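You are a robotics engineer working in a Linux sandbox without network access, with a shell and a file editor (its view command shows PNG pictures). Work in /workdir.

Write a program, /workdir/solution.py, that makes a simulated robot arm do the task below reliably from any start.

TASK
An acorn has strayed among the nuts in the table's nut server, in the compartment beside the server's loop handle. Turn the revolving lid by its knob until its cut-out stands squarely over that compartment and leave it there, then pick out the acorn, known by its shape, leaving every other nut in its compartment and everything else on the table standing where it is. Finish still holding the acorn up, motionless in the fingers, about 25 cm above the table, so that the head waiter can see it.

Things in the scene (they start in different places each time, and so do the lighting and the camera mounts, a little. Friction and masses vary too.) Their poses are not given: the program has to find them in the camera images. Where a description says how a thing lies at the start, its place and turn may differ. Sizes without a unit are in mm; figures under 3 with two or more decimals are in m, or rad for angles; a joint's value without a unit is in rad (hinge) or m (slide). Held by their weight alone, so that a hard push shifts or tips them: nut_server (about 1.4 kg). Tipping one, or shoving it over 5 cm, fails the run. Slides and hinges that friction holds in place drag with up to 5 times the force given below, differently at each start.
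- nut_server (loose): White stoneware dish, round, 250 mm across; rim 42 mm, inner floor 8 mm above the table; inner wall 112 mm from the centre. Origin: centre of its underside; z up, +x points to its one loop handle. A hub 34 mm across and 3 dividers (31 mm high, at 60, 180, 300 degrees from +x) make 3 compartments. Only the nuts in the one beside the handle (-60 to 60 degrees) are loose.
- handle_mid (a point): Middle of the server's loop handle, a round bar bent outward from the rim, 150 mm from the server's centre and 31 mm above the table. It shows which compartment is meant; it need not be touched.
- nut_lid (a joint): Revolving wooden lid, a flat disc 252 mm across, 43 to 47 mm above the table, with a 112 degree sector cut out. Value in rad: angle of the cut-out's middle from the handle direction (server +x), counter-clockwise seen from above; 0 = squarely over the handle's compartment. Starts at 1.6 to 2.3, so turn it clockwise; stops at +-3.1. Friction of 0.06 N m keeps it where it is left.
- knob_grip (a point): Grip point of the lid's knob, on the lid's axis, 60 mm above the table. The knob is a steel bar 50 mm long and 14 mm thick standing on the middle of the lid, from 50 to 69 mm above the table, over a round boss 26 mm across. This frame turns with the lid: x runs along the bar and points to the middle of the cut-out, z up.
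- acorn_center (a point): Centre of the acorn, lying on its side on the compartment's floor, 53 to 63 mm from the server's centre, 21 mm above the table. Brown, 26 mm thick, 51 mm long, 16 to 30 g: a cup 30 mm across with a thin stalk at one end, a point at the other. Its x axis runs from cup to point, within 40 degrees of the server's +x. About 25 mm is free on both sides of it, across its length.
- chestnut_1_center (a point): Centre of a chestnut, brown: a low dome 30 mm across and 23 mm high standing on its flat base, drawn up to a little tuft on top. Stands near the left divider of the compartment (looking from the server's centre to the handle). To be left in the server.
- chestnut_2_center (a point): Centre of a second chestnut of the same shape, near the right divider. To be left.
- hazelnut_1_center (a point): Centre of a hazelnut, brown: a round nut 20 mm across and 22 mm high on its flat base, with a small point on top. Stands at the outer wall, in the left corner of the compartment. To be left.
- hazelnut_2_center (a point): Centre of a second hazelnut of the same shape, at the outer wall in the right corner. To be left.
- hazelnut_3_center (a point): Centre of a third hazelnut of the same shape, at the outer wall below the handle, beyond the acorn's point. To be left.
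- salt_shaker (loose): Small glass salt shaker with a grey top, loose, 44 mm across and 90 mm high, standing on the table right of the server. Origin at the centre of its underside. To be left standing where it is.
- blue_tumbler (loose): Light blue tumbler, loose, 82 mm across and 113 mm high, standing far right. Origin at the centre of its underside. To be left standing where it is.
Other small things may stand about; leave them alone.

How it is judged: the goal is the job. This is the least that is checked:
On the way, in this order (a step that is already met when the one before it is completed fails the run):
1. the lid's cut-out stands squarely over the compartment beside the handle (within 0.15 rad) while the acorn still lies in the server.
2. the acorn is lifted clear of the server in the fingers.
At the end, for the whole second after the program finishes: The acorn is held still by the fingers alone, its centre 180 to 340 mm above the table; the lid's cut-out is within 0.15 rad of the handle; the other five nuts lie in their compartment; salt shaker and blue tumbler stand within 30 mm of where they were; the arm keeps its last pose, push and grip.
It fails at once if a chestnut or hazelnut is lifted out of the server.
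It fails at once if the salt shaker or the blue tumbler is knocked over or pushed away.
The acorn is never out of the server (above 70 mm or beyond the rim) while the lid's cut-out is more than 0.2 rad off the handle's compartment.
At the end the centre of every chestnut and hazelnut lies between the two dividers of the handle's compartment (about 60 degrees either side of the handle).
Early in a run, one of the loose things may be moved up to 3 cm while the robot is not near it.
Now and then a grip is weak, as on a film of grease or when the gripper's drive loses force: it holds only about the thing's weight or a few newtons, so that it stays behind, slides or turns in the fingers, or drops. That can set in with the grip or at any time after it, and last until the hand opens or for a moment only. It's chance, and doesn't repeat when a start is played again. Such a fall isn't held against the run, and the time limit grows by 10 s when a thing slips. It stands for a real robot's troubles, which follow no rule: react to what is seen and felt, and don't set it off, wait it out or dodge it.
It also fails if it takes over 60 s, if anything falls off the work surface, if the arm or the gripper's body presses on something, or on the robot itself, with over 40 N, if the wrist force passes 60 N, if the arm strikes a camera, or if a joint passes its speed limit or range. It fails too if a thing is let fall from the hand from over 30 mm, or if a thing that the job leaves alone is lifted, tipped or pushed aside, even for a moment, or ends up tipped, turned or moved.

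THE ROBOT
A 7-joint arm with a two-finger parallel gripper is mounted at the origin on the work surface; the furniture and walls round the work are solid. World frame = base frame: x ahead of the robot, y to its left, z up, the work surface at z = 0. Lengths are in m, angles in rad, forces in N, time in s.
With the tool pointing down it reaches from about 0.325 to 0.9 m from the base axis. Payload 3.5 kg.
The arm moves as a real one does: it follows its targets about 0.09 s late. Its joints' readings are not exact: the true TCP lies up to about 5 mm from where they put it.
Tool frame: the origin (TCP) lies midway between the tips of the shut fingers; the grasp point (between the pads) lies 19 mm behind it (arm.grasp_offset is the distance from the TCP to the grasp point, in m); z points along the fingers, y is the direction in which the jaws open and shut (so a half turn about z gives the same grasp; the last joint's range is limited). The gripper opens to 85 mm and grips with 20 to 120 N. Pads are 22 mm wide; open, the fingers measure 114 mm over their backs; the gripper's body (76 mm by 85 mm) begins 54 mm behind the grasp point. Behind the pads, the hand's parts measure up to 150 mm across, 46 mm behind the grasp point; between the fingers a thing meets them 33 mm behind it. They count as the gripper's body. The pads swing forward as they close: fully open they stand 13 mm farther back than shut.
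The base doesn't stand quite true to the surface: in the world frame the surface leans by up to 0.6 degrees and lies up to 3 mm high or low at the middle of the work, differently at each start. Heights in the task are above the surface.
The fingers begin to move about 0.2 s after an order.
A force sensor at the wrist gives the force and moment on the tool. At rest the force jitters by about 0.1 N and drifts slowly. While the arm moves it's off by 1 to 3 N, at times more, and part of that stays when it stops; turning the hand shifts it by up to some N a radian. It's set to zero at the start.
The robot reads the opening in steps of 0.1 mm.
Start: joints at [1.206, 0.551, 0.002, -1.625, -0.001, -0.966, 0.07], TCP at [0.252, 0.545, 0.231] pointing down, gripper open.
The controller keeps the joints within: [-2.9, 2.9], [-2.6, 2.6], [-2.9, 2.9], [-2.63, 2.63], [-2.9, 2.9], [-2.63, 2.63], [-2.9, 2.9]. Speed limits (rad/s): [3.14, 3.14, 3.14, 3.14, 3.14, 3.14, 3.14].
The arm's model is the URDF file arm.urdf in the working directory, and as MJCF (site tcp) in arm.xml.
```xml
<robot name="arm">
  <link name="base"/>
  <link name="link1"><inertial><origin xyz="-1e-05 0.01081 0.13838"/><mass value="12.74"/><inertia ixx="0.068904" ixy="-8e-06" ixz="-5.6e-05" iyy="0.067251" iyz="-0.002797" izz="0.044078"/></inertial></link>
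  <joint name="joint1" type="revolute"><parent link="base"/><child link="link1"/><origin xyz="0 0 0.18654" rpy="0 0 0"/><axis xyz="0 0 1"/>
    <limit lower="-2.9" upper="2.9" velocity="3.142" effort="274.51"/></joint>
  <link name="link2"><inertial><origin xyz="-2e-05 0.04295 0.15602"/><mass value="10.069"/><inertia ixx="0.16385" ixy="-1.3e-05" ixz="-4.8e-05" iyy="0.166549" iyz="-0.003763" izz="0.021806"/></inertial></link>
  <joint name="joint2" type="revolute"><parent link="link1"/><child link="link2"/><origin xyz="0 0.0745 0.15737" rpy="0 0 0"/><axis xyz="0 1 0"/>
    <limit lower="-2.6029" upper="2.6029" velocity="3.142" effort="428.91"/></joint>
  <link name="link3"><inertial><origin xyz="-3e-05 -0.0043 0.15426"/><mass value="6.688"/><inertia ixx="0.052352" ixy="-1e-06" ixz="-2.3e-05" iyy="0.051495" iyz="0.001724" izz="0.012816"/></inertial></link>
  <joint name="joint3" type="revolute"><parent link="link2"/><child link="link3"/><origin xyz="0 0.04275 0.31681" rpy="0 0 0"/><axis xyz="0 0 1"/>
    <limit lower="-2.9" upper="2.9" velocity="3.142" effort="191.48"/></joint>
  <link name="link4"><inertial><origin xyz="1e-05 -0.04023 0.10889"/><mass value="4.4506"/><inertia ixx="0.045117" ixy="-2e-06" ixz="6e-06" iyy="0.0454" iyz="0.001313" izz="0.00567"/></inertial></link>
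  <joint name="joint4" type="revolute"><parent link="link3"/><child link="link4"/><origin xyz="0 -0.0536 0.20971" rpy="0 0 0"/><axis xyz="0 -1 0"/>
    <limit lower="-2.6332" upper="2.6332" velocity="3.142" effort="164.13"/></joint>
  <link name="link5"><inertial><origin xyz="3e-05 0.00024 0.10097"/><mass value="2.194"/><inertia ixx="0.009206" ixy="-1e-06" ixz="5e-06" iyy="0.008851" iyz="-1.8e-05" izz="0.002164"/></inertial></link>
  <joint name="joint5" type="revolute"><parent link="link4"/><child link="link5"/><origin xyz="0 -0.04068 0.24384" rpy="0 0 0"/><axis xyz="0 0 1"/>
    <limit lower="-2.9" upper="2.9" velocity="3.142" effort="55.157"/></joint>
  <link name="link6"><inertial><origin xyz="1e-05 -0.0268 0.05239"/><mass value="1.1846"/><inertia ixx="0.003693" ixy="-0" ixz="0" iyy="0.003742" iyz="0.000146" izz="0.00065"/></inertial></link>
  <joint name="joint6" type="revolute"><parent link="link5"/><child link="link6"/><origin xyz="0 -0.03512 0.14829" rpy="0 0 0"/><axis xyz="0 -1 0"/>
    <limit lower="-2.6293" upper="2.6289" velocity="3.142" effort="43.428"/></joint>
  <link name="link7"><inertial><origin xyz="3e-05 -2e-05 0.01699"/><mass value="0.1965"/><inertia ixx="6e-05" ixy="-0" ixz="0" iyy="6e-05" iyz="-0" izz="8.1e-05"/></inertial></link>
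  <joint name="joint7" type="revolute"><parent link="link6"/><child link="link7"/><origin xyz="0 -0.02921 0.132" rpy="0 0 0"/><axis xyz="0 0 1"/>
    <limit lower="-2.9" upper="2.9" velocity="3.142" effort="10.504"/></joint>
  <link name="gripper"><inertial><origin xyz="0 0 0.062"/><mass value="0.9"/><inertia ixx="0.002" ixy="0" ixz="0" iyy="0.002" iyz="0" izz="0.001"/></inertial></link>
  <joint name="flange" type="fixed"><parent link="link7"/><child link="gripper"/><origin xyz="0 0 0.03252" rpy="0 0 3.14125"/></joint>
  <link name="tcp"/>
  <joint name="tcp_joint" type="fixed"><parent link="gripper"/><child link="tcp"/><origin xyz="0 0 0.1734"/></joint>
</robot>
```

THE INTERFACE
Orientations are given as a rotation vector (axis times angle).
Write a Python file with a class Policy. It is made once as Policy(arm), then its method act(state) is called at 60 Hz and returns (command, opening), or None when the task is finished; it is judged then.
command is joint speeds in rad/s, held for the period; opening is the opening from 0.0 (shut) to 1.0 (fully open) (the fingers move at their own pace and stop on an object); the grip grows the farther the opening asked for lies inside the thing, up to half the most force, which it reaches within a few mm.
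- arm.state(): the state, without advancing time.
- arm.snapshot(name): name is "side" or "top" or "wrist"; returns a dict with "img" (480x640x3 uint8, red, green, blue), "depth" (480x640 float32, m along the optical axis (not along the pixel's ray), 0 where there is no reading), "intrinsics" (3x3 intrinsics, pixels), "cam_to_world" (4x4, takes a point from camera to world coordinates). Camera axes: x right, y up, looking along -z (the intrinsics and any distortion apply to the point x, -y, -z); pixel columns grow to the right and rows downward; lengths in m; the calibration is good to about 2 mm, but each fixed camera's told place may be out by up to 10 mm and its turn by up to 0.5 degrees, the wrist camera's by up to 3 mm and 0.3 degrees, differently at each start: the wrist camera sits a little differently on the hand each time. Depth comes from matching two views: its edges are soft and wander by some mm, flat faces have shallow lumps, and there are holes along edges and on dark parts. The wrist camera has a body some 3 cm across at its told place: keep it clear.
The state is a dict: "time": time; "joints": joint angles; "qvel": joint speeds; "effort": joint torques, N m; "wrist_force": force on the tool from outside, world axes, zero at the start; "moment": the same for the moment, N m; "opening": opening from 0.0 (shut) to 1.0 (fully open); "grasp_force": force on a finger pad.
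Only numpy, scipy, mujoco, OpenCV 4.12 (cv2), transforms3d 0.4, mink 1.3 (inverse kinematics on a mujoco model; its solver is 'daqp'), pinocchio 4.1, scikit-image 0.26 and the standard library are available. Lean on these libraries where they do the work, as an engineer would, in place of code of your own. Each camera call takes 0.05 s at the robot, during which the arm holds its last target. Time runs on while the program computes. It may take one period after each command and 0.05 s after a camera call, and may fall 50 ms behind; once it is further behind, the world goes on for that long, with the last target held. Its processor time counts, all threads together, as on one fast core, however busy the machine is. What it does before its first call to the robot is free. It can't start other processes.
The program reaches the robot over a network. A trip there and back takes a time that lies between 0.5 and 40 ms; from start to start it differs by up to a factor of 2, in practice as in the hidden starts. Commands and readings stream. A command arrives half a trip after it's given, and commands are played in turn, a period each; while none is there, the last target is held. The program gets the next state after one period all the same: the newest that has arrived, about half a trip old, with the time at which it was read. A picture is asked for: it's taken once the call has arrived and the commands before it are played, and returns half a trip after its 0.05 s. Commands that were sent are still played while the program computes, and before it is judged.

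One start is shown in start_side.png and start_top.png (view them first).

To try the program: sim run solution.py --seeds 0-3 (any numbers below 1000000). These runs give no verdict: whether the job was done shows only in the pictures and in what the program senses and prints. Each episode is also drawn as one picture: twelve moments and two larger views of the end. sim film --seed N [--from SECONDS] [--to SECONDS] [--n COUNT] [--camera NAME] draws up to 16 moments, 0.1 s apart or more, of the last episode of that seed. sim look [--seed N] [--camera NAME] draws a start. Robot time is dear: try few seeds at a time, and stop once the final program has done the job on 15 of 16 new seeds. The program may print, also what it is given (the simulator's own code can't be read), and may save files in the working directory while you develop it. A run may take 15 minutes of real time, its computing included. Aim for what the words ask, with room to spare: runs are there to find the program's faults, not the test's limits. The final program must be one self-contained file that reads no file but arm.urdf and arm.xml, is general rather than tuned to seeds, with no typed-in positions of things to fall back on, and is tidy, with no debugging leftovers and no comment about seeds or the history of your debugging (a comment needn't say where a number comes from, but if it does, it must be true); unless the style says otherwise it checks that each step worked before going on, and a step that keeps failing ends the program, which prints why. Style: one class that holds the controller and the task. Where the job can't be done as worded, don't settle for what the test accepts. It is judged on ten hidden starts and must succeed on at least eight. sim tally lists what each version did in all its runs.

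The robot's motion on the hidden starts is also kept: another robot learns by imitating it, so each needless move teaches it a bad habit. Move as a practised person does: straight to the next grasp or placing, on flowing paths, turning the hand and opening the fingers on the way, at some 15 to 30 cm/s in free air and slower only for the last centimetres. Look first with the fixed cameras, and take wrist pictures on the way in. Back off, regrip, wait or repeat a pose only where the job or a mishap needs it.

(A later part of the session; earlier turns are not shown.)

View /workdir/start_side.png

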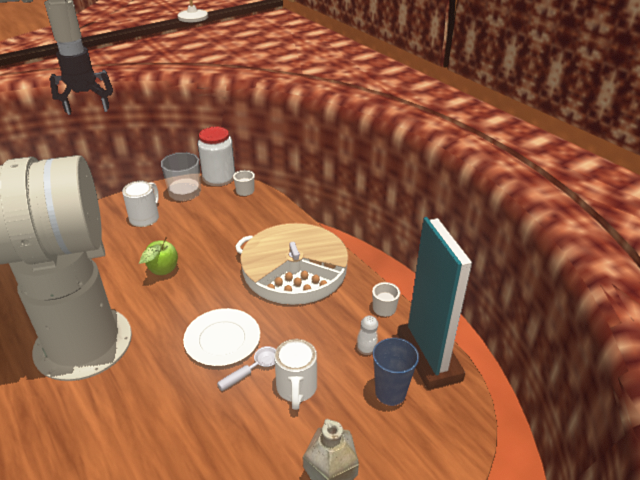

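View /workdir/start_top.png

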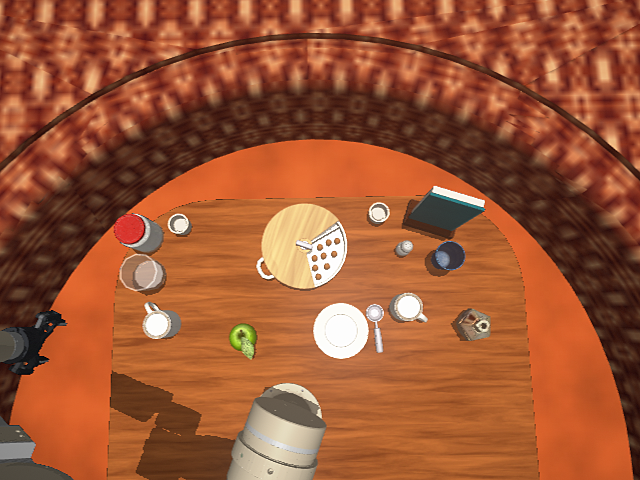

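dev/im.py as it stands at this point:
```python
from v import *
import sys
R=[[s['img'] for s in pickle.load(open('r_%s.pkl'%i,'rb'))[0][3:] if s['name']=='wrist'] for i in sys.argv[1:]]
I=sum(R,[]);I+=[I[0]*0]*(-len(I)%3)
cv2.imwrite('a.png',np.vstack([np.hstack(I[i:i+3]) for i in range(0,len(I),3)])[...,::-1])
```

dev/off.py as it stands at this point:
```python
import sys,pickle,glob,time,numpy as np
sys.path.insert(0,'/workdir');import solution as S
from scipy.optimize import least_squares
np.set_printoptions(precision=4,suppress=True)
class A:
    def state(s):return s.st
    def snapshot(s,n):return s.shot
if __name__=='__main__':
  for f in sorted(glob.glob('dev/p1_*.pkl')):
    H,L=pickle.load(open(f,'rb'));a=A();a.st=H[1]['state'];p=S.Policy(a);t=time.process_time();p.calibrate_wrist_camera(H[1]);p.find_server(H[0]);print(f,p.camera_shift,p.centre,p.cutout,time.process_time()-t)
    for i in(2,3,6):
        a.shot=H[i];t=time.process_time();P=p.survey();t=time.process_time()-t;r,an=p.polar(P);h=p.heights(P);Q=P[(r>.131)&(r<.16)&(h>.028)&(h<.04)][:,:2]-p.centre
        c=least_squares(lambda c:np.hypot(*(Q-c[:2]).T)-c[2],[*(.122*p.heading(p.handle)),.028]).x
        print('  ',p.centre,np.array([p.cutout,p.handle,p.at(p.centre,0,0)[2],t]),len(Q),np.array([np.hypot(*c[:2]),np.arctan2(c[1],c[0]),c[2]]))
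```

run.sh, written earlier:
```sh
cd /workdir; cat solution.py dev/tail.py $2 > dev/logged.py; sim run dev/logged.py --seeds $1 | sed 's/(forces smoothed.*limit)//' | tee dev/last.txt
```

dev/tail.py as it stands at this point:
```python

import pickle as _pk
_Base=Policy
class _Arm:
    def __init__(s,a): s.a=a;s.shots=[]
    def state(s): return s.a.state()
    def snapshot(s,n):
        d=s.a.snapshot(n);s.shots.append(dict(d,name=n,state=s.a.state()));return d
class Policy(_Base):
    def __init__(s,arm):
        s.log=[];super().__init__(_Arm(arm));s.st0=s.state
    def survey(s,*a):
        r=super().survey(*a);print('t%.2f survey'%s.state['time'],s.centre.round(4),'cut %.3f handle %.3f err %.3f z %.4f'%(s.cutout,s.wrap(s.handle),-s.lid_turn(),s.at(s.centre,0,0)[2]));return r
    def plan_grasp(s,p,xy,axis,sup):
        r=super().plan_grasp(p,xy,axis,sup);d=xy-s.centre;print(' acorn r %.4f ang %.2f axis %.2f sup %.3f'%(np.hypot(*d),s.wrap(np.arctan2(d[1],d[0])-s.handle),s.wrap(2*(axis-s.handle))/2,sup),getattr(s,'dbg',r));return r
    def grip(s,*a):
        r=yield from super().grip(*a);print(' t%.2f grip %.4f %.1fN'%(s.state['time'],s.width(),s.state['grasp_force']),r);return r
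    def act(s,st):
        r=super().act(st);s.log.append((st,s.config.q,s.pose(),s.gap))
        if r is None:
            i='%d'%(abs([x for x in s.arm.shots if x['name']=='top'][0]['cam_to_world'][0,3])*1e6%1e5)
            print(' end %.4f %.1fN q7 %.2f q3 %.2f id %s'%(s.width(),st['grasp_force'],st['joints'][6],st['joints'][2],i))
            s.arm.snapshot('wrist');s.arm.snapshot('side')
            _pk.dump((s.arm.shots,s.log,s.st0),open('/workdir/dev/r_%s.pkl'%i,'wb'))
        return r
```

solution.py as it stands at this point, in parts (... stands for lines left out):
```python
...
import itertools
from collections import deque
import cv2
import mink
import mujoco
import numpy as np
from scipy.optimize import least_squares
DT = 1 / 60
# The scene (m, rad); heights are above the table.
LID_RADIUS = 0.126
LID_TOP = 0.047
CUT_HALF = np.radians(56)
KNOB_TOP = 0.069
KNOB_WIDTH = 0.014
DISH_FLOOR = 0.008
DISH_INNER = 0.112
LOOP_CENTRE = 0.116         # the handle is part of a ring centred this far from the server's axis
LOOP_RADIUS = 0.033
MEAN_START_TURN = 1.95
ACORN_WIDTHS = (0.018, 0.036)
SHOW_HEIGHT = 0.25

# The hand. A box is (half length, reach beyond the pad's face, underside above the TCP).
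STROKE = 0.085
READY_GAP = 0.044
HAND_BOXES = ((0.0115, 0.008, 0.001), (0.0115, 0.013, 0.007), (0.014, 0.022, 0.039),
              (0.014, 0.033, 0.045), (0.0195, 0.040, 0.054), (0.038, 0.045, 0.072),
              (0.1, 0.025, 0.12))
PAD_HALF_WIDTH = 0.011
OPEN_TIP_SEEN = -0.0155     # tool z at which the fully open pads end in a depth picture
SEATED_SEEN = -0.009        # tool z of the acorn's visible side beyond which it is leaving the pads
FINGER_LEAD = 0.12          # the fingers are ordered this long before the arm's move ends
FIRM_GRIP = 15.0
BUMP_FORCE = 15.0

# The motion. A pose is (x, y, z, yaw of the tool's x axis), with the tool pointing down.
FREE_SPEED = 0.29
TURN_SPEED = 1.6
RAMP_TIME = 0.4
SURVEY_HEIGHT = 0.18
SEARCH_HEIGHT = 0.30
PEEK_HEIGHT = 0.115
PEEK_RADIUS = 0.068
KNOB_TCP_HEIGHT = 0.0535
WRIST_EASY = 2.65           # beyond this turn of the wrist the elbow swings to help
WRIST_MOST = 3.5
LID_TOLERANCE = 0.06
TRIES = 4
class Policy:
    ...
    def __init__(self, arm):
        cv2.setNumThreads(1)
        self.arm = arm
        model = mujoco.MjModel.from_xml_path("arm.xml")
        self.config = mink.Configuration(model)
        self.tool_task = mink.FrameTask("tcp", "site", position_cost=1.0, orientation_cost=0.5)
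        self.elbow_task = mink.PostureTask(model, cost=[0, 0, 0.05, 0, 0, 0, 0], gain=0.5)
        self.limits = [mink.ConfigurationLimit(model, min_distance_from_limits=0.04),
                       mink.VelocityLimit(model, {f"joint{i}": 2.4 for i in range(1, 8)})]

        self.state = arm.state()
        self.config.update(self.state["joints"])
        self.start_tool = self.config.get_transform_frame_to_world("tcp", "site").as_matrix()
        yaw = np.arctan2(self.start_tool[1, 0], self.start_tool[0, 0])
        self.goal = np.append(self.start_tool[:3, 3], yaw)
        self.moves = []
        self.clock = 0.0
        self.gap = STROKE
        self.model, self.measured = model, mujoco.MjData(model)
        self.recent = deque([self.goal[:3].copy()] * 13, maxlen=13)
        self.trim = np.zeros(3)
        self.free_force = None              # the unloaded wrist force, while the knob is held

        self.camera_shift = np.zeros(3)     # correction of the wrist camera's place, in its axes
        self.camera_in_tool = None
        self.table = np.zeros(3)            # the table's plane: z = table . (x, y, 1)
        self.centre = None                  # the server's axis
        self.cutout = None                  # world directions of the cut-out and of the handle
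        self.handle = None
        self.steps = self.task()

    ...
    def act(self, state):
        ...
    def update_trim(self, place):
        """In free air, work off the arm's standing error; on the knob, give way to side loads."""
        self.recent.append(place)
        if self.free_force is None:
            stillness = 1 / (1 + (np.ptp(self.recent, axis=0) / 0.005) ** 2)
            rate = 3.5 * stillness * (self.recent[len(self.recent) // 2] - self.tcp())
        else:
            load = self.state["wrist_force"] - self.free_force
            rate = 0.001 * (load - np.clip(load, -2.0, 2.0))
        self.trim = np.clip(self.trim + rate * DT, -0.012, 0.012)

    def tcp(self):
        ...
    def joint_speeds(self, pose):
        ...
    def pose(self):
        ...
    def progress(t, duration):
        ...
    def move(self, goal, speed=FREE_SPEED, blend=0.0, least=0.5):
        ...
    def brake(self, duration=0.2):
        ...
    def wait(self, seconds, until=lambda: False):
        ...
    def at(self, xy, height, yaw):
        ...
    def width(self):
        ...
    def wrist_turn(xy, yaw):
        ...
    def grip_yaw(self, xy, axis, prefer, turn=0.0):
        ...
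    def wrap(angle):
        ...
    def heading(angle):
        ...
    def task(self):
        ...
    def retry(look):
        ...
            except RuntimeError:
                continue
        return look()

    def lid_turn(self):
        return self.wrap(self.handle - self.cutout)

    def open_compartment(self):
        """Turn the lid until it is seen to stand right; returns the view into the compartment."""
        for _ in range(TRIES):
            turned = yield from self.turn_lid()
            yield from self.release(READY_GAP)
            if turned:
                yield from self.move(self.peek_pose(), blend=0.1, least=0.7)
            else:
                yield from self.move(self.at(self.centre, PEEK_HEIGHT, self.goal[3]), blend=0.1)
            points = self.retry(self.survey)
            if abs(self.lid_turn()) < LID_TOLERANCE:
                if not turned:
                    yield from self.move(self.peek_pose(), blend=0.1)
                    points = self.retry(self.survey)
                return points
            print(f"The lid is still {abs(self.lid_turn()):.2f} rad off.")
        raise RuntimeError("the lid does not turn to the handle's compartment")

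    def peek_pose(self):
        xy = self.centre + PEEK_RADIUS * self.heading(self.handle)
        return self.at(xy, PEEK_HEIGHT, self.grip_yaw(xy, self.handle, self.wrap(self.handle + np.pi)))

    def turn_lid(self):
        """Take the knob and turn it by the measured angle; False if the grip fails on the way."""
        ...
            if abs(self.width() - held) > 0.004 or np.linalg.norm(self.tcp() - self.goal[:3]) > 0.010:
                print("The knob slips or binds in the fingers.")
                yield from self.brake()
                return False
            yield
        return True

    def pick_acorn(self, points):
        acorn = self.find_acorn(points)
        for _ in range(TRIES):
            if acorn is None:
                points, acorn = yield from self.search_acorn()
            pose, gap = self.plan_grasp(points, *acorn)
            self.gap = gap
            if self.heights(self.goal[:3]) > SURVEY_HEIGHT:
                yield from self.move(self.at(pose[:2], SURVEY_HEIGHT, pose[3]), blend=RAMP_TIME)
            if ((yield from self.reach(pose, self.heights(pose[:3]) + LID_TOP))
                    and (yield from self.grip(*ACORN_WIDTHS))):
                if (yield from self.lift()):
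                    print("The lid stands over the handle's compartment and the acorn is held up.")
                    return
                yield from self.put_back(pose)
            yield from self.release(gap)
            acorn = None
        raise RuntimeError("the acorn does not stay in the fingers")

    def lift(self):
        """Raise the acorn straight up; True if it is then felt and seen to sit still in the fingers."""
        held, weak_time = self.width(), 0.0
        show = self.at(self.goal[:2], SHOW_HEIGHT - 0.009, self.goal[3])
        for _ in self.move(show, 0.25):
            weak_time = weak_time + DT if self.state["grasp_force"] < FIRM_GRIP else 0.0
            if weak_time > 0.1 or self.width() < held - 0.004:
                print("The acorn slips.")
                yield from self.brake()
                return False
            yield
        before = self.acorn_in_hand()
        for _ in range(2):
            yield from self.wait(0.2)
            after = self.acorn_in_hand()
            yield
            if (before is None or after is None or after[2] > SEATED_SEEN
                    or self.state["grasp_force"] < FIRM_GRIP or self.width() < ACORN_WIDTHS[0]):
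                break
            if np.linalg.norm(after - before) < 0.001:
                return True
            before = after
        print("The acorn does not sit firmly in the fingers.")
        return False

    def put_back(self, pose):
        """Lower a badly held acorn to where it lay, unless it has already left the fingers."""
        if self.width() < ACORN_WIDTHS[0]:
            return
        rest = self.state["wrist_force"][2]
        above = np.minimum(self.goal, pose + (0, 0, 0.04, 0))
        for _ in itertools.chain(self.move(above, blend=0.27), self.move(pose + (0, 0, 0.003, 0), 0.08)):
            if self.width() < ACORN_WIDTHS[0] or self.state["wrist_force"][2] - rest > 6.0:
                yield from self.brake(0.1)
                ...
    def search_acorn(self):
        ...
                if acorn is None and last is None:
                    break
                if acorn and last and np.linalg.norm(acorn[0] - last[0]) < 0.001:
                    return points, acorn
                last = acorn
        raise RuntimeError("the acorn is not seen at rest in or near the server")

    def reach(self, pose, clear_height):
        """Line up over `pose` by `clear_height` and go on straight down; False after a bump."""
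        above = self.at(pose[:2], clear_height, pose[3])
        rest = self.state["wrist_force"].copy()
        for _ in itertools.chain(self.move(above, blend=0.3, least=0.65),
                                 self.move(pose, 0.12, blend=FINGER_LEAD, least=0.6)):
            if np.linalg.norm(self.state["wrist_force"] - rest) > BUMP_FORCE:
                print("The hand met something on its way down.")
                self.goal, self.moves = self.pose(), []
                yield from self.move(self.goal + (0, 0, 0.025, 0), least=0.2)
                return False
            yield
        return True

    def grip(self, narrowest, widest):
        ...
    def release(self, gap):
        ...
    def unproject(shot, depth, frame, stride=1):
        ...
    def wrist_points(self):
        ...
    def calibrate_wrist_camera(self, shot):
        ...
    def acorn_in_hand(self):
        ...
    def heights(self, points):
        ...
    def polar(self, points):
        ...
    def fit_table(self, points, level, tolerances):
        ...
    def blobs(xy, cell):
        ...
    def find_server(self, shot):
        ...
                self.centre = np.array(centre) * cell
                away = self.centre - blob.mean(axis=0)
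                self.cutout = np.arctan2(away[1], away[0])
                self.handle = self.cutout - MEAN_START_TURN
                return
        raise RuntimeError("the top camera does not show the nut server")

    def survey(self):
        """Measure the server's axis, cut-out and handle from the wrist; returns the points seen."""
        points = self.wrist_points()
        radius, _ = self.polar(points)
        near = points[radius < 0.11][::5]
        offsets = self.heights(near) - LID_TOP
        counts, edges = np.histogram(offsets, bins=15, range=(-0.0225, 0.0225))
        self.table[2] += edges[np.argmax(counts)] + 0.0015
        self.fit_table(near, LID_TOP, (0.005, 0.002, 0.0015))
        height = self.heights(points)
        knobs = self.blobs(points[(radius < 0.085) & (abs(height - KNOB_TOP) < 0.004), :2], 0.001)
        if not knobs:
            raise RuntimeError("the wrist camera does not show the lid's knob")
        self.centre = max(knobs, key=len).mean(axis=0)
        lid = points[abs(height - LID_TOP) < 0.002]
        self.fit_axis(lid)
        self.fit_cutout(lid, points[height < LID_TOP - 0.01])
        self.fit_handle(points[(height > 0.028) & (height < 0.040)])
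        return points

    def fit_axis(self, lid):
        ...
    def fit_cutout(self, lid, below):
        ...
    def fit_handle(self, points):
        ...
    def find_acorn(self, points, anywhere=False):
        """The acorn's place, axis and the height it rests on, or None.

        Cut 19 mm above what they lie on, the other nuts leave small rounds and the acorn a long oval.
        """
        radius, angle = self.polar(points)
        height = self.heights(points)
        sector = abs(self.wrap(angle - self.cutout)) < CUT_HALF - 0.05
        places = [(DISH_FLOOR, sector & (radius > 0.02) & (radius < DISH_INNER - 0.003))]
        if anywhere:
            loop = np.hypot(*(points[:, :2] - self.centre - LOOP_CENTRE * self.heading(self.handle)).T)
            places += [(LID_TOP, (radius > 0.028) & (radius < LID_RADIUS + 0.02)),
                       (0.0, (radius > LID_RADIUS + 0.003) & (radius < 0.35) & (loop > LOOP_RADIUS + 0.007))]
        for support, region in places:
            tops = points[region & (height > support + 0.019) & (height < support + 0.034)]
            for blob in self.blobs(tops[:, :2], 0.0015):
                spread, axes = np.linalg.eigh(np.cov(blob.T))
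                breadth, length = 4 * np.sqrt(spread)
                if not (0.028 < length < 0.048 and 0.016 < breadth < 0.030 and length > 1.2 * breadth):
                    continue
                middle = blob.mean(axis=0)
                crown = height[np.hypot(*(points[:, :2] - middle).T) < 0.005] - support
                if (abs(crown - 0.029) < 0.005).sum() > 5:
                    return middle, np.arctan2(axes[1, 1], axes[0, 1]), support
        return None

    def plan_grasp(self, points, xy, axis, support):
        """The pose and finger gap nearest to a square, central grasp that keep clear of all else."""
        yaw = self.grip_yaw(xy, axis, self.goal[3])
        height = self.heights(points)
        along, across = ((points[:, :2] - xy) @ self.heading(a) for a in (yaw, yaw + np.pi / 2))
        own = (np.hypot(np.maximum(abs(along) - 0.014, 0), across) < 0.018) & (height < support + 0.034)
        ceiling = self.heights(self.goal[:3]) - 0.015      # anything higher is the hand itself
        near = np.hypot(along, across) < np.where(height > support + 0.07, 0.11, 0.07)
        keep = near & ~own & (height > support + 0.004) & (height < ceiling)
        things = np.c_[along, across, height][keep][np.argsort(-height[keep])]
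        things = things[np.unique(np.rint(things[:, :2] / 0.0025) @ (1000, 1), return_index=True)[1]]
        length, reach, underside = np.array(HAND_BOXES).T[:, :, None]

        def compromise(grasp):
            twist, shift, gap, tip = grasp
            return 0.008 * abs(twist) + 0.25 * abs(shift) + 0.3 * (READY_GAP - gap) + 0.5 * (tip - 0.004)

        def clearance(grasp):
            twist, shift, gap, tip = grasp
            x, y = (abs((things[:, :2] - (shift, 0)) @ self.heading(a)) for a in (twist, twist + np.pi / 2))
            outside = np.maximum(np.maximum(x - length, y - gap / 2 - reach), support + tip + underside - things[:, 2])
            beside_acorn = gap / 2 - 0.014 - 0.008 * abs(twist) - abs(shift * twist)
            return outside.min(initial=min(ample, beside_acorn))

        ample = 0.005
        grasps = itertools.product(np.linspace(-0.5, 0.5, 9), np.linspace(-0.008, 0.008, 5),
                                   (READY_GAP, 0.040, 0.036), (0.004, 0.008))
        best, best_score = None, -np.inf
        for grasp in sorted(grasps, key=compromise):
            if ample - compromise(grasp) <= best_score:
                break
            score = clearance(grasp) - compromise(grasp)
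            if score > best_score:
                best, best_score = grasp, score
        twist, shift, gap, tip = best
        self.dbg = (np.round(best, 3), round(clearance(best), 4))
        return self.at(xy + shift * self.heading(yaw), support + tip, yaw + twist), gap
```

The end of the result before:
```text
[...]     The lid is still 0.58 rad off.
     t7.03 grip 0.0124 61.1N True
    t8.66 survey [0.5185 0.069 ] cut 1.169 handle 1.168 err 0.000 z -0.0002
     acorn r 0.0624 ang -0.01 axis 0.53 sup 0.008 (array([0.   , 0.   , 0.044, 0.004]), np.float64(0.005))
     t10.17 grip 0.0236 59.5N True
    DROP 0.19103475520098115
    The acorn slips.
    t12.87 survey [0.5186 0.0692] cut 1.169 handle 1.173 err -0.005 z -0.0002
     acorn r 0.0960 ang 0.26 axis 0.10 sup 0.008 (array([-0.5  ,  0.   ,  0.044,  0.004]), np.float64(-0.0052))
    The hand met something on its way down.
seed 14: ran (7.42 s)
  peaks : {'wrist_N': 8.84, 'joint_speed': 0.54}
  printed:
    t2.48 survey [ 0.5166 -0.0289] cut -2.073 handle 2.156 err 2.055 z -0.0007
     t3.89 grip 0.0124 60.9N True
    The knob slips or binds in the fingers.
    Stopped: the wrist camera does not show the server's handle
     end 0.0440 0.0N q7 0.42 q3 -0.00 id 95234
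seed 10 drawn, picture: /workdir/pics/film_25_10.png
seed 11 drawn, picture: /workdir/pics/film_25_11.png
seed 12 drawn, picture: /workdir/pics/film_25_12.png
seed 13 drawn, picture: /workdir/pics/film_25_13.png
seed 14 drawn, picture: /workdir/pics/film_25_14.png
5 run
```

```bash
cd /workdir; sim film --seed 12 --from 10.2 --to 14.4 --n 12 --camera wrist; sim film --seed 13 --from 10.8 --to 14.1 --n 12 --camera wrist; cd dev; python3 im.py 95810; cd ..; cat > dev/off4.py <<'E'
from off import *
H,L,st=pickle.load(open('dev/r_95810.pkl','rb'));a=A();a.st=st;p=S.Policy(a);p.calibrate_wrist_camera(H[0]);p.find_server(H[1]);W=[h for h in H if h['name']=='wrist']
a.shot=W[1];p.survey();a.shot=W[3];P=p.survey();r,an=p.polar(P);h=p.heights(P);k=abs(p.wrap(an-p.handle))<.9
for x in np.arange(.096,.128,.002):
    q=h[k&(abs(r-x)<.001)];print(round(x,3),np.percentile(q,[10,50,90]) if len(q) else '')
E
python3 dev/off4.py
```

```text
picture: /workdir/pics/part_0_12.png
picture: /workdir/pics/part_1_13.png
0.096 [0.0077 0.0092 0.0275]
0.098 [0.0077 0.0086 0.0283]
0.1 [0.0077 0.0084 0.0288]
0.102 [0.0076 0.008  0.0281]
0.104 [0.0076 0.008  0.0271]
0.106 [0.0077 0.008  0.0084]
0.108 [0.0076 0.008  0.0084]
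0.11 [0.0077 0.008  0.0084]
0.112 [0.0077 0.008  0.0083]
0.114 [0.0077 0.008  0.0085]
0.116 [0.008  0.0084 0.0093]
0.118 [0.0102 0.0217 0.0377]
0.12 [0.0174 0.0316 0.0416]
0.122 [0.0414 0.0418 0.0422]
0.124 [0.0402 0.0411 0.0418]
0.126 [0.0391 0.0396 0.0407]
```

View /workdir/pics/part_0_12.png

View /workdir/pics/part_1_13.png

View /workdir/dev/a.png

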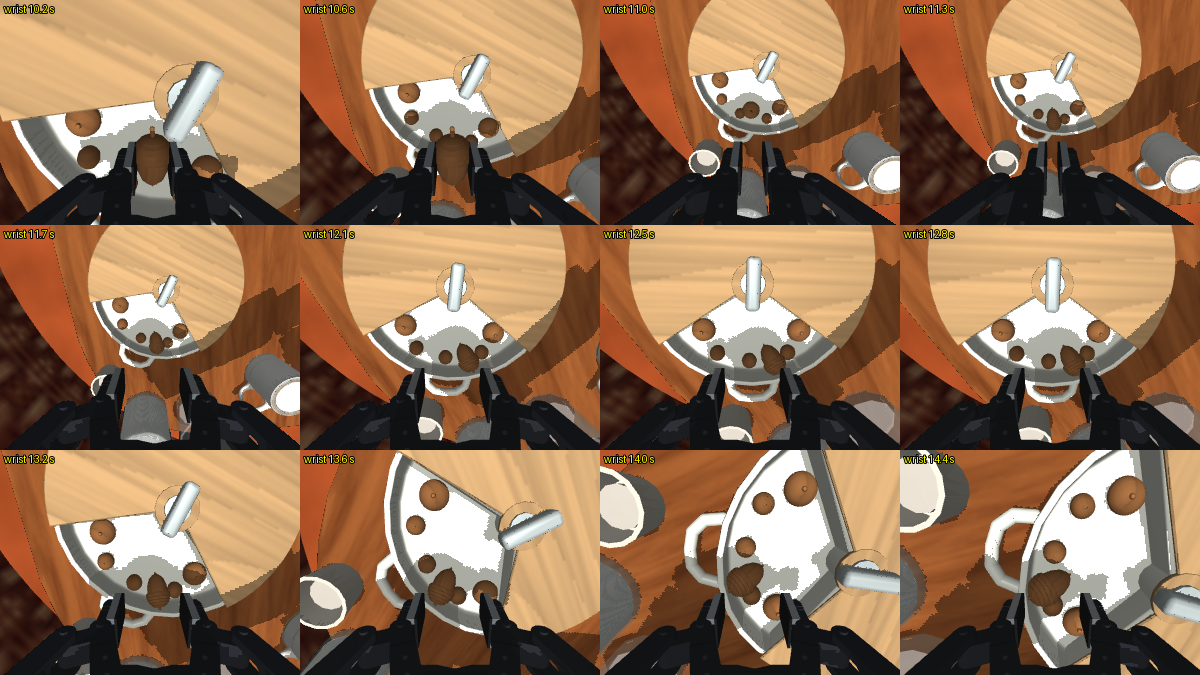

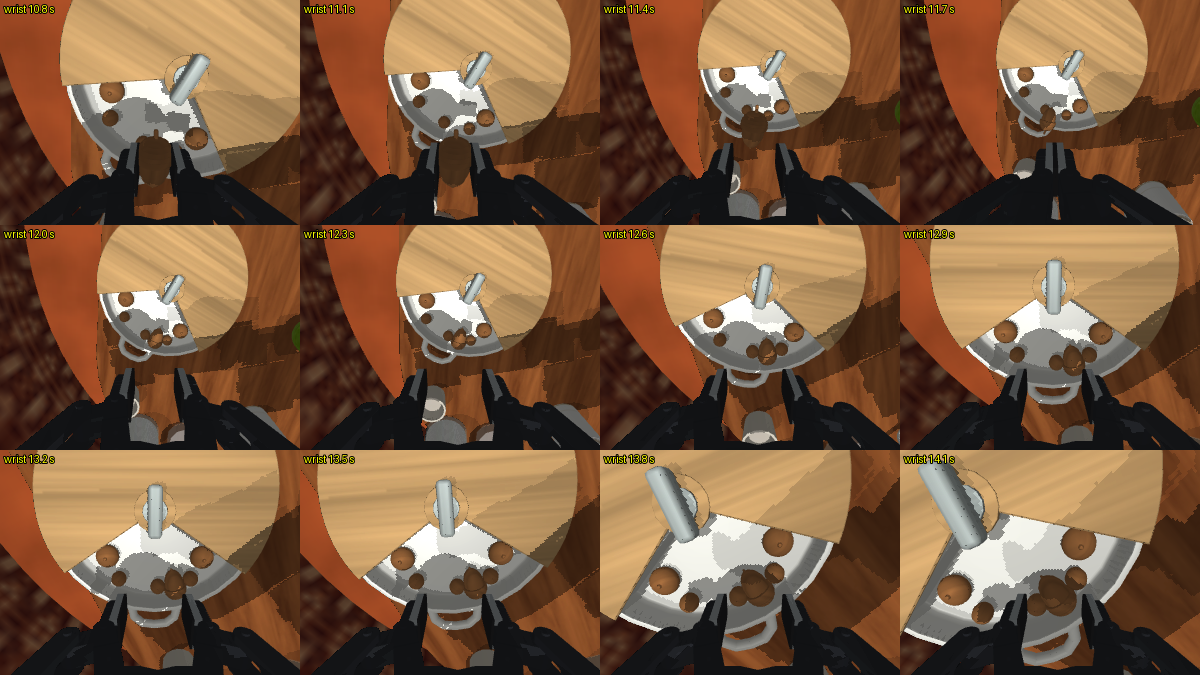

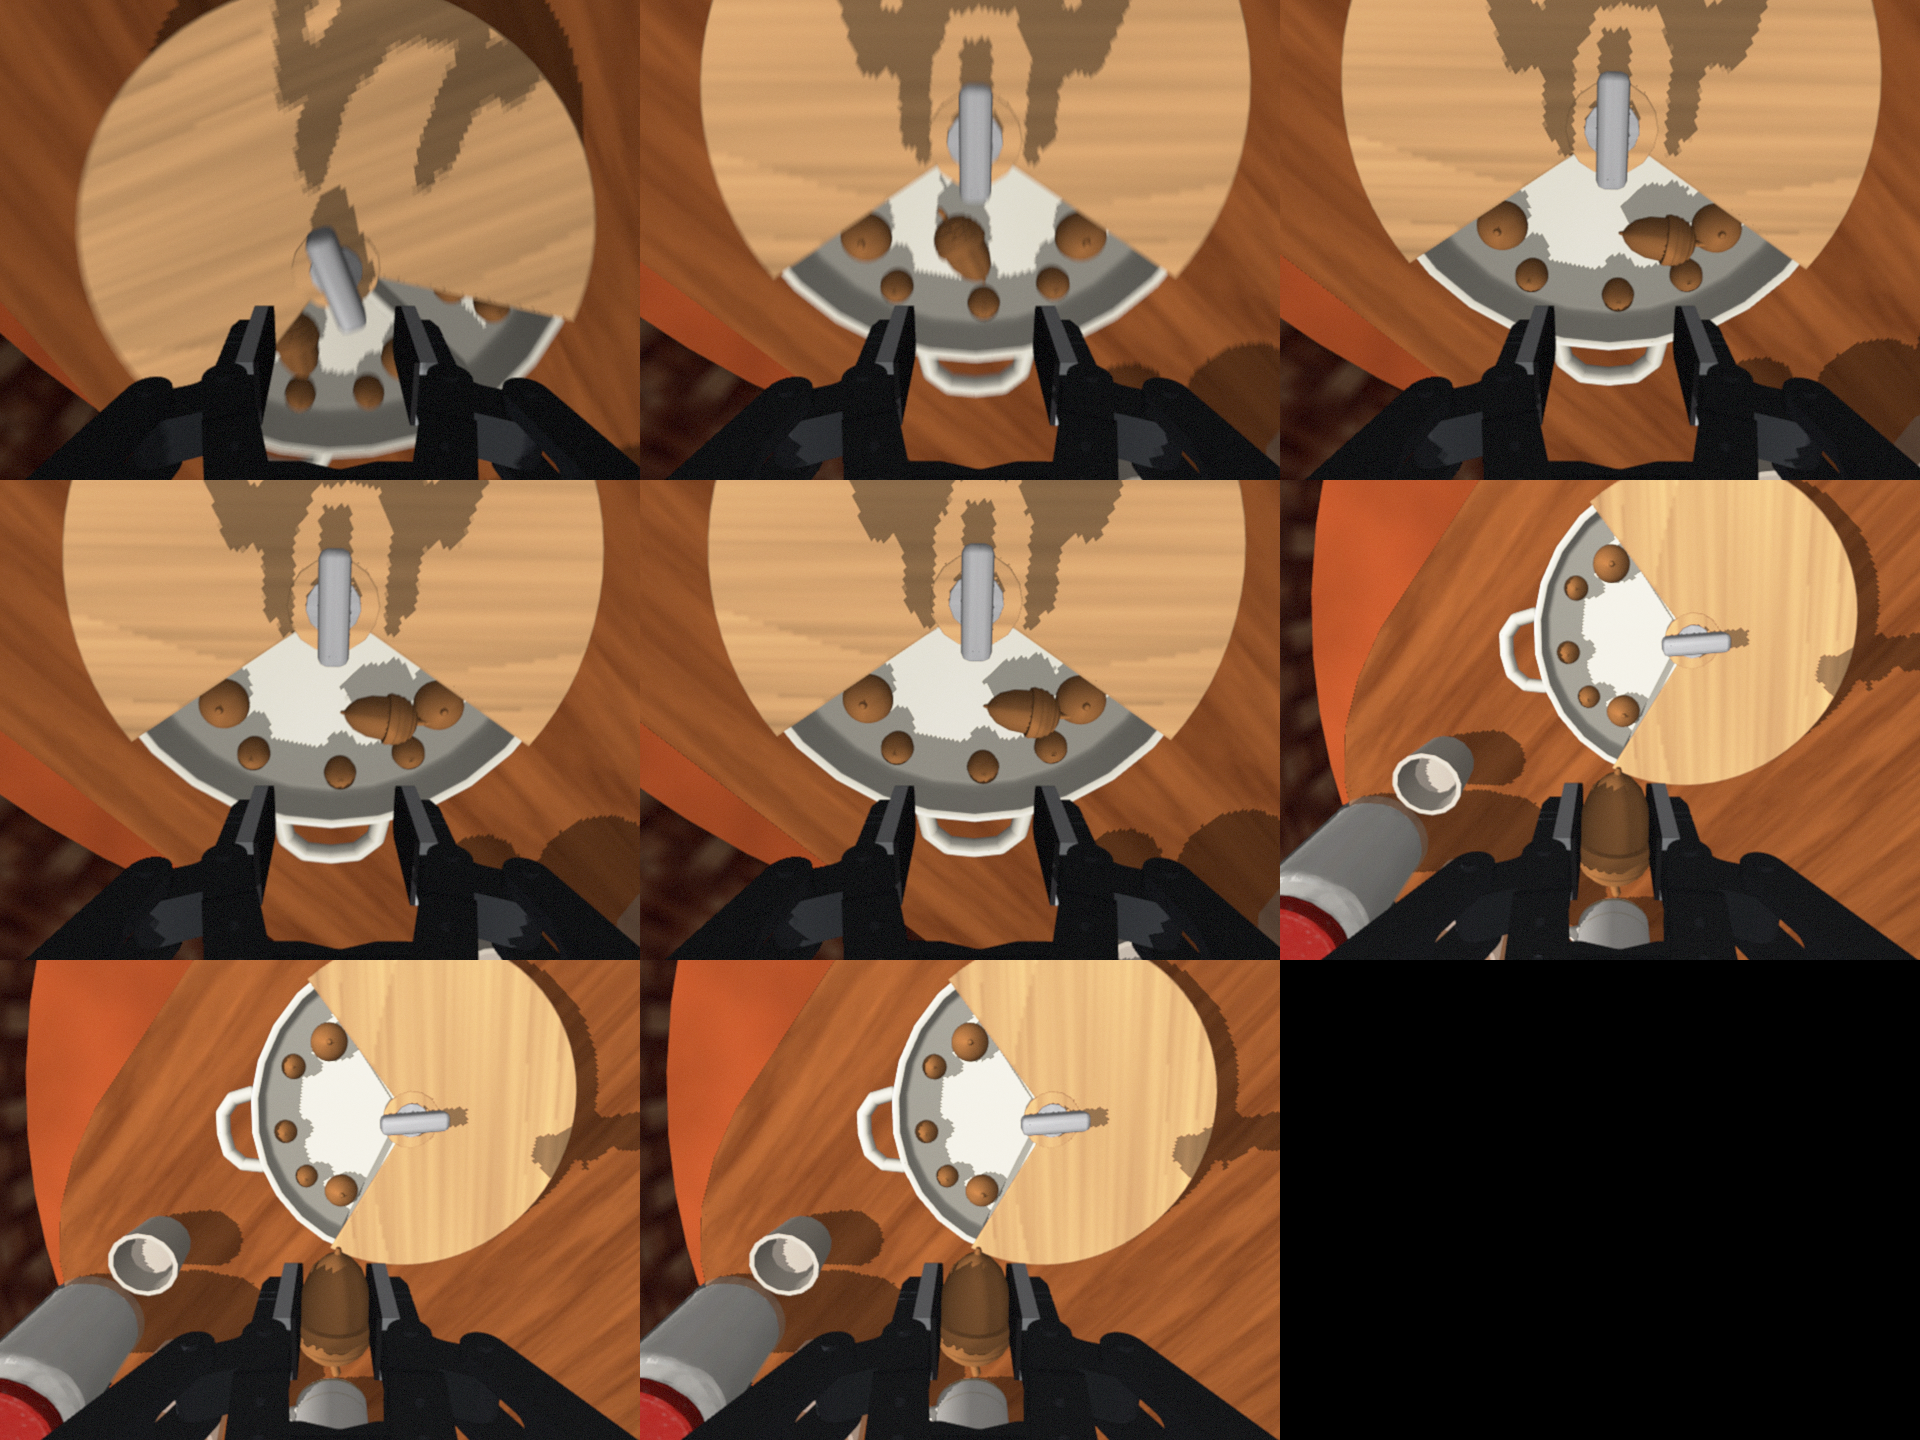

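```bash
cd /workdir; cat dev/ed.py - > dev/e3.py <<'E'
rep("DISH_INNER = 0.112\n","DISH_INNER = 0.1155         # just inside the wall as the camera sees it\n")
rep("radius < DISH_INNER - 0.003","radius < DISH_INNER")
rep("ACORN_WIDTHS = (0.018, 0.036)","ACORN_WIDTHS = (0.020, 0.034)")
rep("BUMP_FORCE = 15.0","BUMP_FORCE = 9.0\nTOUCH_FORCE = 2.5")
between("    def open_compartment","    def peek_pose",'''    def open_compartment(self):
        """Turn the lid until it is seen to stand right; returns the view into the compartment."""
        for _ in range(TRIES):
            turned = yield from self.turn_lid()
            yield from self.release(READY_GAP)
            if not turned:
                yield from self.move(self.at(self.centre, PEEK_HEIGHT, self.goal[3]), blend=0.1)
                self.retry(self.survey_lid)
            if turned or abs(self.lid_turn()) < LID_TOLERANCE:
                yield from self.move(self.peek_pose(), blend=0.1, least=0.7)
                points = self.retry(self.survey)
                if abs(self.lid_turn()) < LID_TOLERANCE:
                    return points
            print(f"The lid is still {abs(self.lid_turn()):.2f} rad off.")
        raise RuntimeError("the lid does not turn to the handle's compartment")

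''')
rep('''    def survey(self):
        """Measure the server's axis, cut-out and handle from the wrist; returns the points seen."""
''','''    def survey(self):
        """Measure the lid and the handle from the wrist; returns the points seen."""
        points = self.survey_lid()
        self.fit_handle(points[abs(self.heights(points) - 0.034) < 0.006])
        return points

    def survey_lid(self):
        """Measure the lid's plane, axis and cut-out from the wrist; returns the points seen."""
''')
rep("        self.fit_handle(points[(height > 0.028) & (height < 0.040)])\n","")
between("    def pick_acorn","    def lift",'''    def pick_acorn(self, points):
        acorn = self.find_acorn(points)
        for attempt in range(TRIES + 2):
            if attempt or acorn is None:
                points, acorn = yield from self.search_acorn()
            pose, gap, room = self.plan_grasp(points, *acorn)
            if self.heights(self.goal[:3]) > SURVEY_HEIGHT:
                yield from self.move(self.at(pose[:2], SURVEY_HEIGHT, pose[3]), blend=RAMP_TIME)
            if room < -0.001:
                yield from self.draw_out(*acorn)
                continue
            self.gap = gap
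            speed = CLOSE_SPEED if room > 0.0015 else FEEL_SPEED
            if ((yield from self.reach(pose, self.heights(pose[:3]) + 0.042, speed))
                    and (yield from self.grip(*ACORN_WIDTHS))):
                if (yield from self.lift()):
                    print("The lid stands over the handle's compartment and the acorn is held up.")
                    return
                yield from self.put_back(pose)
            yield from self.release(gap)
        raise RuntimeError("the acorn could not be picked up and held")

    def draw_out(self, xy, axis, support):
        """Press the shut fingertips lightly on a hemmed-in acorn and draw it to the compartment's middle."""
        if support != DISH_FLOOR:
            raise RuntimeError("the acorn has fallen where the fingers have no room")
        print("No room for the fingers beside the acorn: drawing it out.")
        way = self.centre + 0.056 * self.heading(self.handle) - xy
        start = xy + 0.003 * way / np.linalg.norm(way)
        yaw = self.grip_yaw(xy, np.arctan2(way[1], way[0]), self.goal[3])
        self.gap = 0.002
        yield from self.move(self.at(start, support + 0.041, yaw), least=0.9)
        yield from self.wait(0.1)
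        rest = self.state["wrist_force"].copy()
        for _ in self.move(self.at(start, support + 0.022, yaw), 0.012):
            if self.state["wrist_force"][2] - rest[2] > TOUCH_FORCE:
                break
            yield
        self.goal, self.moves = self.pose(), []
        self.expected_force = rest + (0, 0, TOUCH_FORCE + 1.0)
        for _ in self.move(self.goal + (*way, 0, 0), 0.04):
            if np.linalg.norm(self.state["wrist_force"] - rest) > 2 * BUMP_FORCE:
                yield from self.brake(0.1)
                break
            yield
        self.expected_force = None

''')
s=s.replace("free_force","expected_force")
rep("self.expected_force = None              # the unloaded wrist force, while the knob is held","self.expected_force = None          # the wrist force to keep to while in contact")
rep("on the knob, give way to side loads","in contact, give way to stray loads")
rep("TURN_SPEED = 1.6","CLOSE_SPEED = 0.11\nFEEL_SPEED = 0.03\nTURN_SPEED = 1.6")
rep("def reach(self, pose, clear_height):","def reach(self, pose, clear_height, speed=CLOSE_SPEED):")
rep("self.move(pose, 0.12, blend","self.move(pose, speed, blend")
rep("        self.dbg = (np.round(best, 3), round(clearance(best), 4))\n","")
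rep("yaw + twist), gap\n","yaw + twist), gap, clearance(best)\n")
rep('"""The pose and finger gap nearest to a square, central grasp that keep clear of all else."""','"""The pose and finger gap nearest to a square, central grasp that keep clear, and the room left."""')
open('solution.py','w').write(s)
E
python3 dev/e3.py
python3 - <<'E'
s=open('/workdir/dev/tail.py').read()
s=s.replace("getattr(s,'dbg',r))","'twist %.2f shift %.3f gap %.3f room %.4f'%(s.wrap(2*(r[0][3]-axis))/2,np.hypot(*(r[0][:2]-xy)),r[1],r[2]))")
open('/workdir/dev/tail.py','w').write(s)
E
bash dev/run.sh 12-16 dev/inj1.py
```

```text
seed 12: stopped at 0.10 s: the program stopped with an error, or used up its computing time (0.1 s)
  peaks : {'wrist_N': 0.14, 'joint_speed': 0.0}
  printed:
    Traceback (most recent call last):
      File "/workdir/dev/logged.py", line 672, in act
        if s.k is None and s.free_force is not None and st['grasp_force']>30:s.k=s.clock+.8
                           ^^^^^^^^^^^^
    AttributeError: 'Policy' object has no attribute 'free_force'
seed 13: stopped at 0.11 s: the program stopped with an error, or used up its computing time (0.11 s)
  peaks : {'wrist_N': 0.21, 'joint_speed': 0.0}
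  printed:
    Traceback (most recent call last):
      File "/workdir/dev/logged.py", line 672, in act
        if s.k is None and s.free_force is not None and st['grasp_force']>30:s.k=s.clock+.8
                           ^^^^^^^^^^^^
    AttributeError: 'Policy' object has no attribute 'free_force'
seed 14: stopped at 0.11 s: the program stopped with an error, or used up its computing time (0.11 s)
  peaks : {'wrist_N': 0.15, 'joint_speed': 0.0}
  printed:
    Traceback (most recent call last):
      File "/workdir/dev/logged.py", line 672, in act
        if s.k is None and s.free_force is not None and st['grasp_force']>30:s.k=s.clock+.8
                           ^^^^^^^^^^^^
    AttributeError: 'Policy' object has no attribute 'free_force'
seed 15: stopped at 0.11 s: the program stopped with an error, or used up its computing time (0.11 s)
  peaks : {'wrist_N': 0.16, 'joint_speed': 0.0}
  printed:
    Traceback (most recent call last):
      File "/workdir/dev/logged.py", line 672, in act
        if s.k is None and s.free_force is not None and st['grasp_force']>30:s.k=s.clock+.8
                           ^^^^^^^^^^^^
    AttributeError: 'Policy' object has no attribute 'free_force'
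seed 16: stopped at 0.11 s: the program stopped with an error, or used up its computing time (0.11 s)
  peaks : {'wrist_N': 0.14, 'joint_speed': 0.0}
  printed:
    Traceback (most recent call last):
      File "/workdir/dev/logged.py", line 672, in act
        if s.k is None and s.free_force is not None and st['grasp_force']>30:s.k=s.clock+.8
                           ^^^^^^^^^^^^
    AttributeError: 'Policy' object has no attribute 'free_force'
5 run
```

```bash
cd /workdir; sed -i 's/free_force/expected_force/g; s/>.02+u\*.17/>.12+u*.08/' dev/inj1.py; bash dev/run.sh 12-16 dev/inj1.py
```

```text
seed 12: ran (39.38 s, 0.07 s of it while the program computed)
  peaks : {'wrist_N': 12.98, 'joint_speed': 0.54}
  printed:
    t1.87 survey [0.4723 0.1529] cut 2.882 handle 1.035 err 1.847 z -0.0010
     t3.29 grip 0.0125 60.9N True
    The knob slips or binds in the fingers.
    The lid is still 0.76 rad off.
     t6.58 grip 0.0124 61.8N True
    t8.34 survey [0.471  0.1519] cut 1.036 handle 1.035 err 0.001 z -0.0014
     acorn r 0.0568 ang -0.01 axis 0.45 sup 0.008 twist 0.00 shift 0.000 gap 0.044 room 0.0039
     t9.81 grip 0.0236 59.0N True
    DROP 0.1733789477955781
    The acorn slips.
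    t12.44 survey [0.4712 0.152 ] cut 1.037 handle 1.040 err -0.003 z -0.0014
     acorn r 0.1008 ang 0.25 axis 0.04 sup 0.008 twist 0.00 shift 0.000 gap 0.044 room -0.0090
    No room for the fingers beside the acorn: drawing it out.
    t17.70 survey [0.4711 0.152 ] cut 1.036 handle 1.035 err 0.001 z -0.0014
     acorn r 0.1005 ang 0.25 axis 0.10 sup 0.008 twist -0.50 shift 0.000 gap 0.044 room -0.0049
    No room for the fingers beside the acorn: drawing it out.
    t23.02 survey [0.4711 0.152 ] cut 1.036 handle 1.040 err -0.004 z -0.0014
     acorn r 0.1009 ang 0.24 axis -0.04 sup 0.008 twist -0.37 shift 0.000 gap 0.044 room -0.0055
    No room for the fingers beside the acorn: drawing it out.
    t28.29 survey [0.4713 0.1522] cut 1.038 handle 1.035 err 0.003 z -0.0014
     acorn r 0.1010 ang 0.25 axis -0.13 sup 0.008 twist -0.50 shift 0.000 gap 0.044 room -0.0023
    No room for the fingers beside the acorn: drawing it out.
    t33.60 survey [0.4711 0.1521] cut 1.035 handle 1.040 err -0.005 z -0.0014
     acorn r 0.1013 ang 0.23 axis -0.01 sup 0.008 twist -0.37 shift 0.004 gap 0.044 room -0.0042
    No room for the fingers beside the acorn: drawing it out.
    Stopped: the acorn could not be picked up and held
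     end 0.0020 0.0N q7 2.06 q3 -0.00 id 95701
seed 13: ran (34.15 s, 0.12 s of it while the program computed)
  peaks : {'wrist_N': 7.81, 'joint_speed': 0.58}
  printed:
    t2.23 survey [0.5206 0.069 ] cut 2.832 handle 1.173 err 1.659 z -0.0000
     t3.73 grip 0.0124 61.7N True
    The knob slips or binds in the fingers.
    The lid is still 0.57 rad off.
     t7.03 grip 0.0124 61.1N True
    t8.64 survey [0.5187 0.0693] cut 1.179 handle 1.168 err 0.010 z -0.0001
     acorn r 0.0621 ang -0.01 axis 0.50 sup 0.008 twist 0.00 shift 0.000 gap 0.044 room 0.0050
     t10.12 grip 0.0236 59.5N True
    DROP 0.20339570719528127
    The acorn slips.
    t12.87 survey [0.5184 0.069 ] cut 1.178 handle 1.173 err 0.005 z -0.0002
     acorn r 0.0374 ang 0.24 axis -0.87 sup 0.008 twist 0.25 shift 0.008 gap 0.044 room -0.0034
    No room for the fingers beside the acorn: drawing it out.
    t16.82 survey [0.5186 0.0689] cut 1.180 handle 1.173 err 0.007 z -0.0001
     acorn r 0.0375 ang 0.24 axis -0.88 sup 0.008 twist 0.25 shift 0.008 gap 0.044 room -0.0032
    No room for the fingers beside the acorn: drawing it out.
    t21.29 survey [0.5185 0.0689] cut 1.179 handle 1.173 err 0.005 z -0.0001
     acorn r 0.0375 ang 0.24 axis -0.86 sup 0.008 twist 0.25 shift 0.008 gap 0.044 room -0.0034
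    No room for the fingers beside the acorn: drawing it out.
    t25.57 survey [0.5183 0.0686] cut 1.178 handle 1.168 err 0.009 z -0.0002
     acorn r 0.0376 ang 0.24 axis -0.87 sup 0.008 twist 0.25 shift 0.008 gap 0.044 room -0.0035
    No room for the fingers beside the acorn: drawing it out.
    t29.14 survey [0.5185 0.0691] cut 1.180 handle 1.168 err 0.011 z -0.0001
     acorn r 0.0373 ang 0.24 axis -0.88 sup 0.008 twist 0.25 shift 0.008 gap 0.044 room -0.0036
    No room for the fingers beside the acorn: drawing it out.
    Stopped: the acorn could not be picked up and held
     end 0.0020 0.0N q7 2.55 q3 -0.11 id 34044
seed 14: ran (35.09 s, 0.14 s of it while the program computed)
  peaks : {'wrist_N': 20.96, 'joint_speed': 0.54}
  printed:
    t2.48 survey [ 0.5166 -0.0289] cut -2.073 handle 2.156 err 2.055 z -0.0007
     t3.89 grip 0.0124 60.9N True
    The knob slips or binds in the fingers.
    The lid is still 0.83 rad off.
     t7.19 grip 0.0124 61.2N True
    t9.01 survey [ 0.5179 -0.0296] cut 2.172 handle 2.156 err 0.016 z -0.0007
     acorn r 0.0581 ang 0.09 axis -0.02 sup 0.008 twist 0.00 shift 0.000 gap 0.044 room 0.0050
     t10.47 grip 0.0236 58.9N True
    DROP 0.14815995840695323
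    The acorn slips.
    t12.99 survey [ 0.5172 -0.0294] cut 2.170 handle 2.161 err 0.009 z -0.0007
     acorn r 0.0744 ang 0.48 axis -1.49 sup 0.008 twist -0.25 shift 0.004 gap 0.044 room -0.0017
    No room for the fingers beside the acorn: drawing it out.
    t17.78 survey [ 0.5173 -0.0291] cut 2.171 handle 2.161 err 0.010 z -0.0007
     acorn r 0.0743 ang 0.49 axis -1.50 sup 0.008 twist -0.25 shift 0.004 gap 0.044 room -0.0020
    No room for the fingers beside the acorn: drawing it out.
    t22.64 survey [ 0.518  -0.0298] cut 2.171 handle 2.166 err 0.006 z -0.0007
     acorn r 0.0760 ang 0.48 axis -1.46 sup 0.008 twist -0.12 shift 0.008 gap 0.044 room -0.0023
    No room for the fingers beside the acorn: drawing it out.
    t28.02 survey [ 0.5178 -0.0299] cut 2.171 handle 2.161 err 0.010 z -0.0007
     acorn r 0.0763 ang 0.49 axis -1.38 sup 0.008 twist -0.25 shift 0.008 gap 0.044 room -0.0009
     t31.89 grip 0.0232 58.3N True
    The lid stands over the handle's compartment and the acorn is held up.
     end 0.0232 58.5N q7 2.67 q3 -0.13 id 95234
seed 15: ran (38.87 s, 0.07 s of it while the program computed)
  peaks : {'wrist_N': 12.47, 'joint_speed': 0.51}
  printed:
    t2.23 survey [0.512  0.0621] cut 2.829 handle 0.813 err 2.016 z -0.0018
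     t3.66 grip 0.0124 60.1N True
    The knob slips or binds in the fingers.
    The lid is still 0.90 rad off.
     t6.96 grip 0.0124 61.9N True
    t8.82 survey [0.5117 0.0612] cut 0.814 handle 0.818 err -0.004 z -0.0025
     acorn r 0.0555 ang 0.08 axis -0.06 sup 0.008 twist 0.00 shift 0.000 gap 0.044 room 0.0050
     t10.30 grip 0.0235 58.9N True
    DROP 0.12287212249389892
    The acorn slips.
    t12.65 survey [0.5117 0.0613] cut 0.813 handle 0.818 err -0.006 z -0.0025
     acorn r 0.1005 ang 0.29 axis -1.21 sup 0.008 twist 0.00 shift 0.004 gap 0.044 room -0.0039
    No room for the fingers beside the acorn: drawing it out.
    t17.68 survey [0.5118 0.0616] cut 0.815 handle 0.813 err 0.002 z -0.0025
     acorn r 0.1006 ang 0.29 axis -1.20 sup 0.008 twist 0.00 shift 0.008 gap 0.044 room -0.0021
    No room for the fingers beside the acorn: drawing it out.
    t22.77 survey [0.5121 0.0615] cut 0.816 handle 0.818 err -0.002 z -0.0025
     acorn r 0.1003 ang 0.29 axis -1.18 sup 0.008 twist 0.00 shift 0.004 gap 0.044 room -0.0045
    No room for the fingers beside the acorn: drawing it out.
    t27.88 survey [0.5121 0.0614] cut 0.815 handle 0.818 err -0.003 z -0.0025
     acorn r 0.1003 ang 0.29 axis -1.21 sup 0.008 twist 0.00 shift 0.008 gap 0.044 room -0.0023
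    No room for the fingers beside the acorn: drawing it out.
    t33.27 survey [0.512  0.0613] cut 0.818 handle 0.818 err -0.001 z -0.0025
     acorn r 0.1002 ang 0.29 axis -1.18 sup 0.008 twist 0.00 shift 0.004 gap 0.044 room -0.0027
    No room for the fingers beside the acorn: drawing it out.
    Stopped: the acorn could not be picked up and held
     end 0.0020 0.0N q7 1.96 q3 -0.00 id 5628
seed 16: ran (41.15 s, 0.09 s of it while the program computed)
  peaks : {'wrist_N': 12.39, 'joint_speed': 0.55}
  printed:
    t2.33 survey [0.4721 0.0216] cut -2.931 handle 1.312 err 2.040 z 0.0016
     t3.74 grip 0.0124 61.2N True
    The knob slips or binds in the fingers.
    The lid is still 0.93 rad off.
     t7.04 grip 0.0124 60.5N True
    t8.93 survey [0.4713 0.0217] cut 1.310 handle 1.317 err -0.007 z 0.0011
     acorn r 0.0544 ang 0.10 axis -0.53 sup 0.008 twist 0.00 shift 0.000 gap 0.044 room 0.0035
     t10.41 grip 0.0236 58.9N True
    DROP 0.2005086581489727
    The acorn slips.
    t13.14 survey [0.4712 0.0214] cut 1.310 handle 1.317 err -0.007 z 0.0011
     acorn r 0.0917 ang -0.26 axis -0.13 sup 0.008 twist 0.50 shift 0.004 gap 0.044 room -0.0048
    No room for the fingers beside the acorn: drawing it out.
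    t18.50 survey [0.4713 0.0224] cut 1.310 handle 1.312 err -0.002 z 0.0011
     acorn r 0.0914 ang -0.26 axis -0.21 sup 0.008 twist 0.00 shift 0.008 gap 0.044 room -0.0079
    No room for the fingers beside the acorn: drawing it out.
    t23.91 survey [0.4711 0.0219] cut 1.308 handle 1.312 err -0.004 z 0.0011
     acorn r 0.0917 ang -0.27 axis -0.20 sup 0.008 twist 0.00 shift 0.008 gap 0.044 room -0.0078
    No room for the fingers beside the acorn: drawing it out.
    t29.35 survey [0.4713 0.0221] cut 1.310 handle 1.317 err -0.007 z 0.0011
     acorn r 0.0917 ang -0.28 axis -0.02 sup 0.008 twist 0.50 shift 0.000 gap 0.044 room -0.0043
    No room for the fingers beside the acorn: drawing it out.
    t35.33 survey [0.4712 0.022 ] cut 1.310 handle 1.312 err -0.002 z 0.0011
     acorn r 0.0917 ang -0.28 axis -0.04 sup 0.008 twist 0.50 shift 0.000 gap 0.044 room -0.0064
    No room for the fingers beside the acorn: drawing it out.
    Stopped: the acorn could not be picked up and held
     end 0.0020 0.0N q7 2.52 q3 -0.13 id 99023
seed 12 drawn, picture: /workdir/pics/film_35_12.png
seed 13 drawn, picture: /workdir/pics/film_35_13.png
seed 14 drawn, picture: /workdir/pics/film_35_14.png
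seed 15 drawn, picture: /workdir/pics/film_35_15.png
seed 16 drawn, picture: /workdir/pics/film_35_16.png
5 run
```

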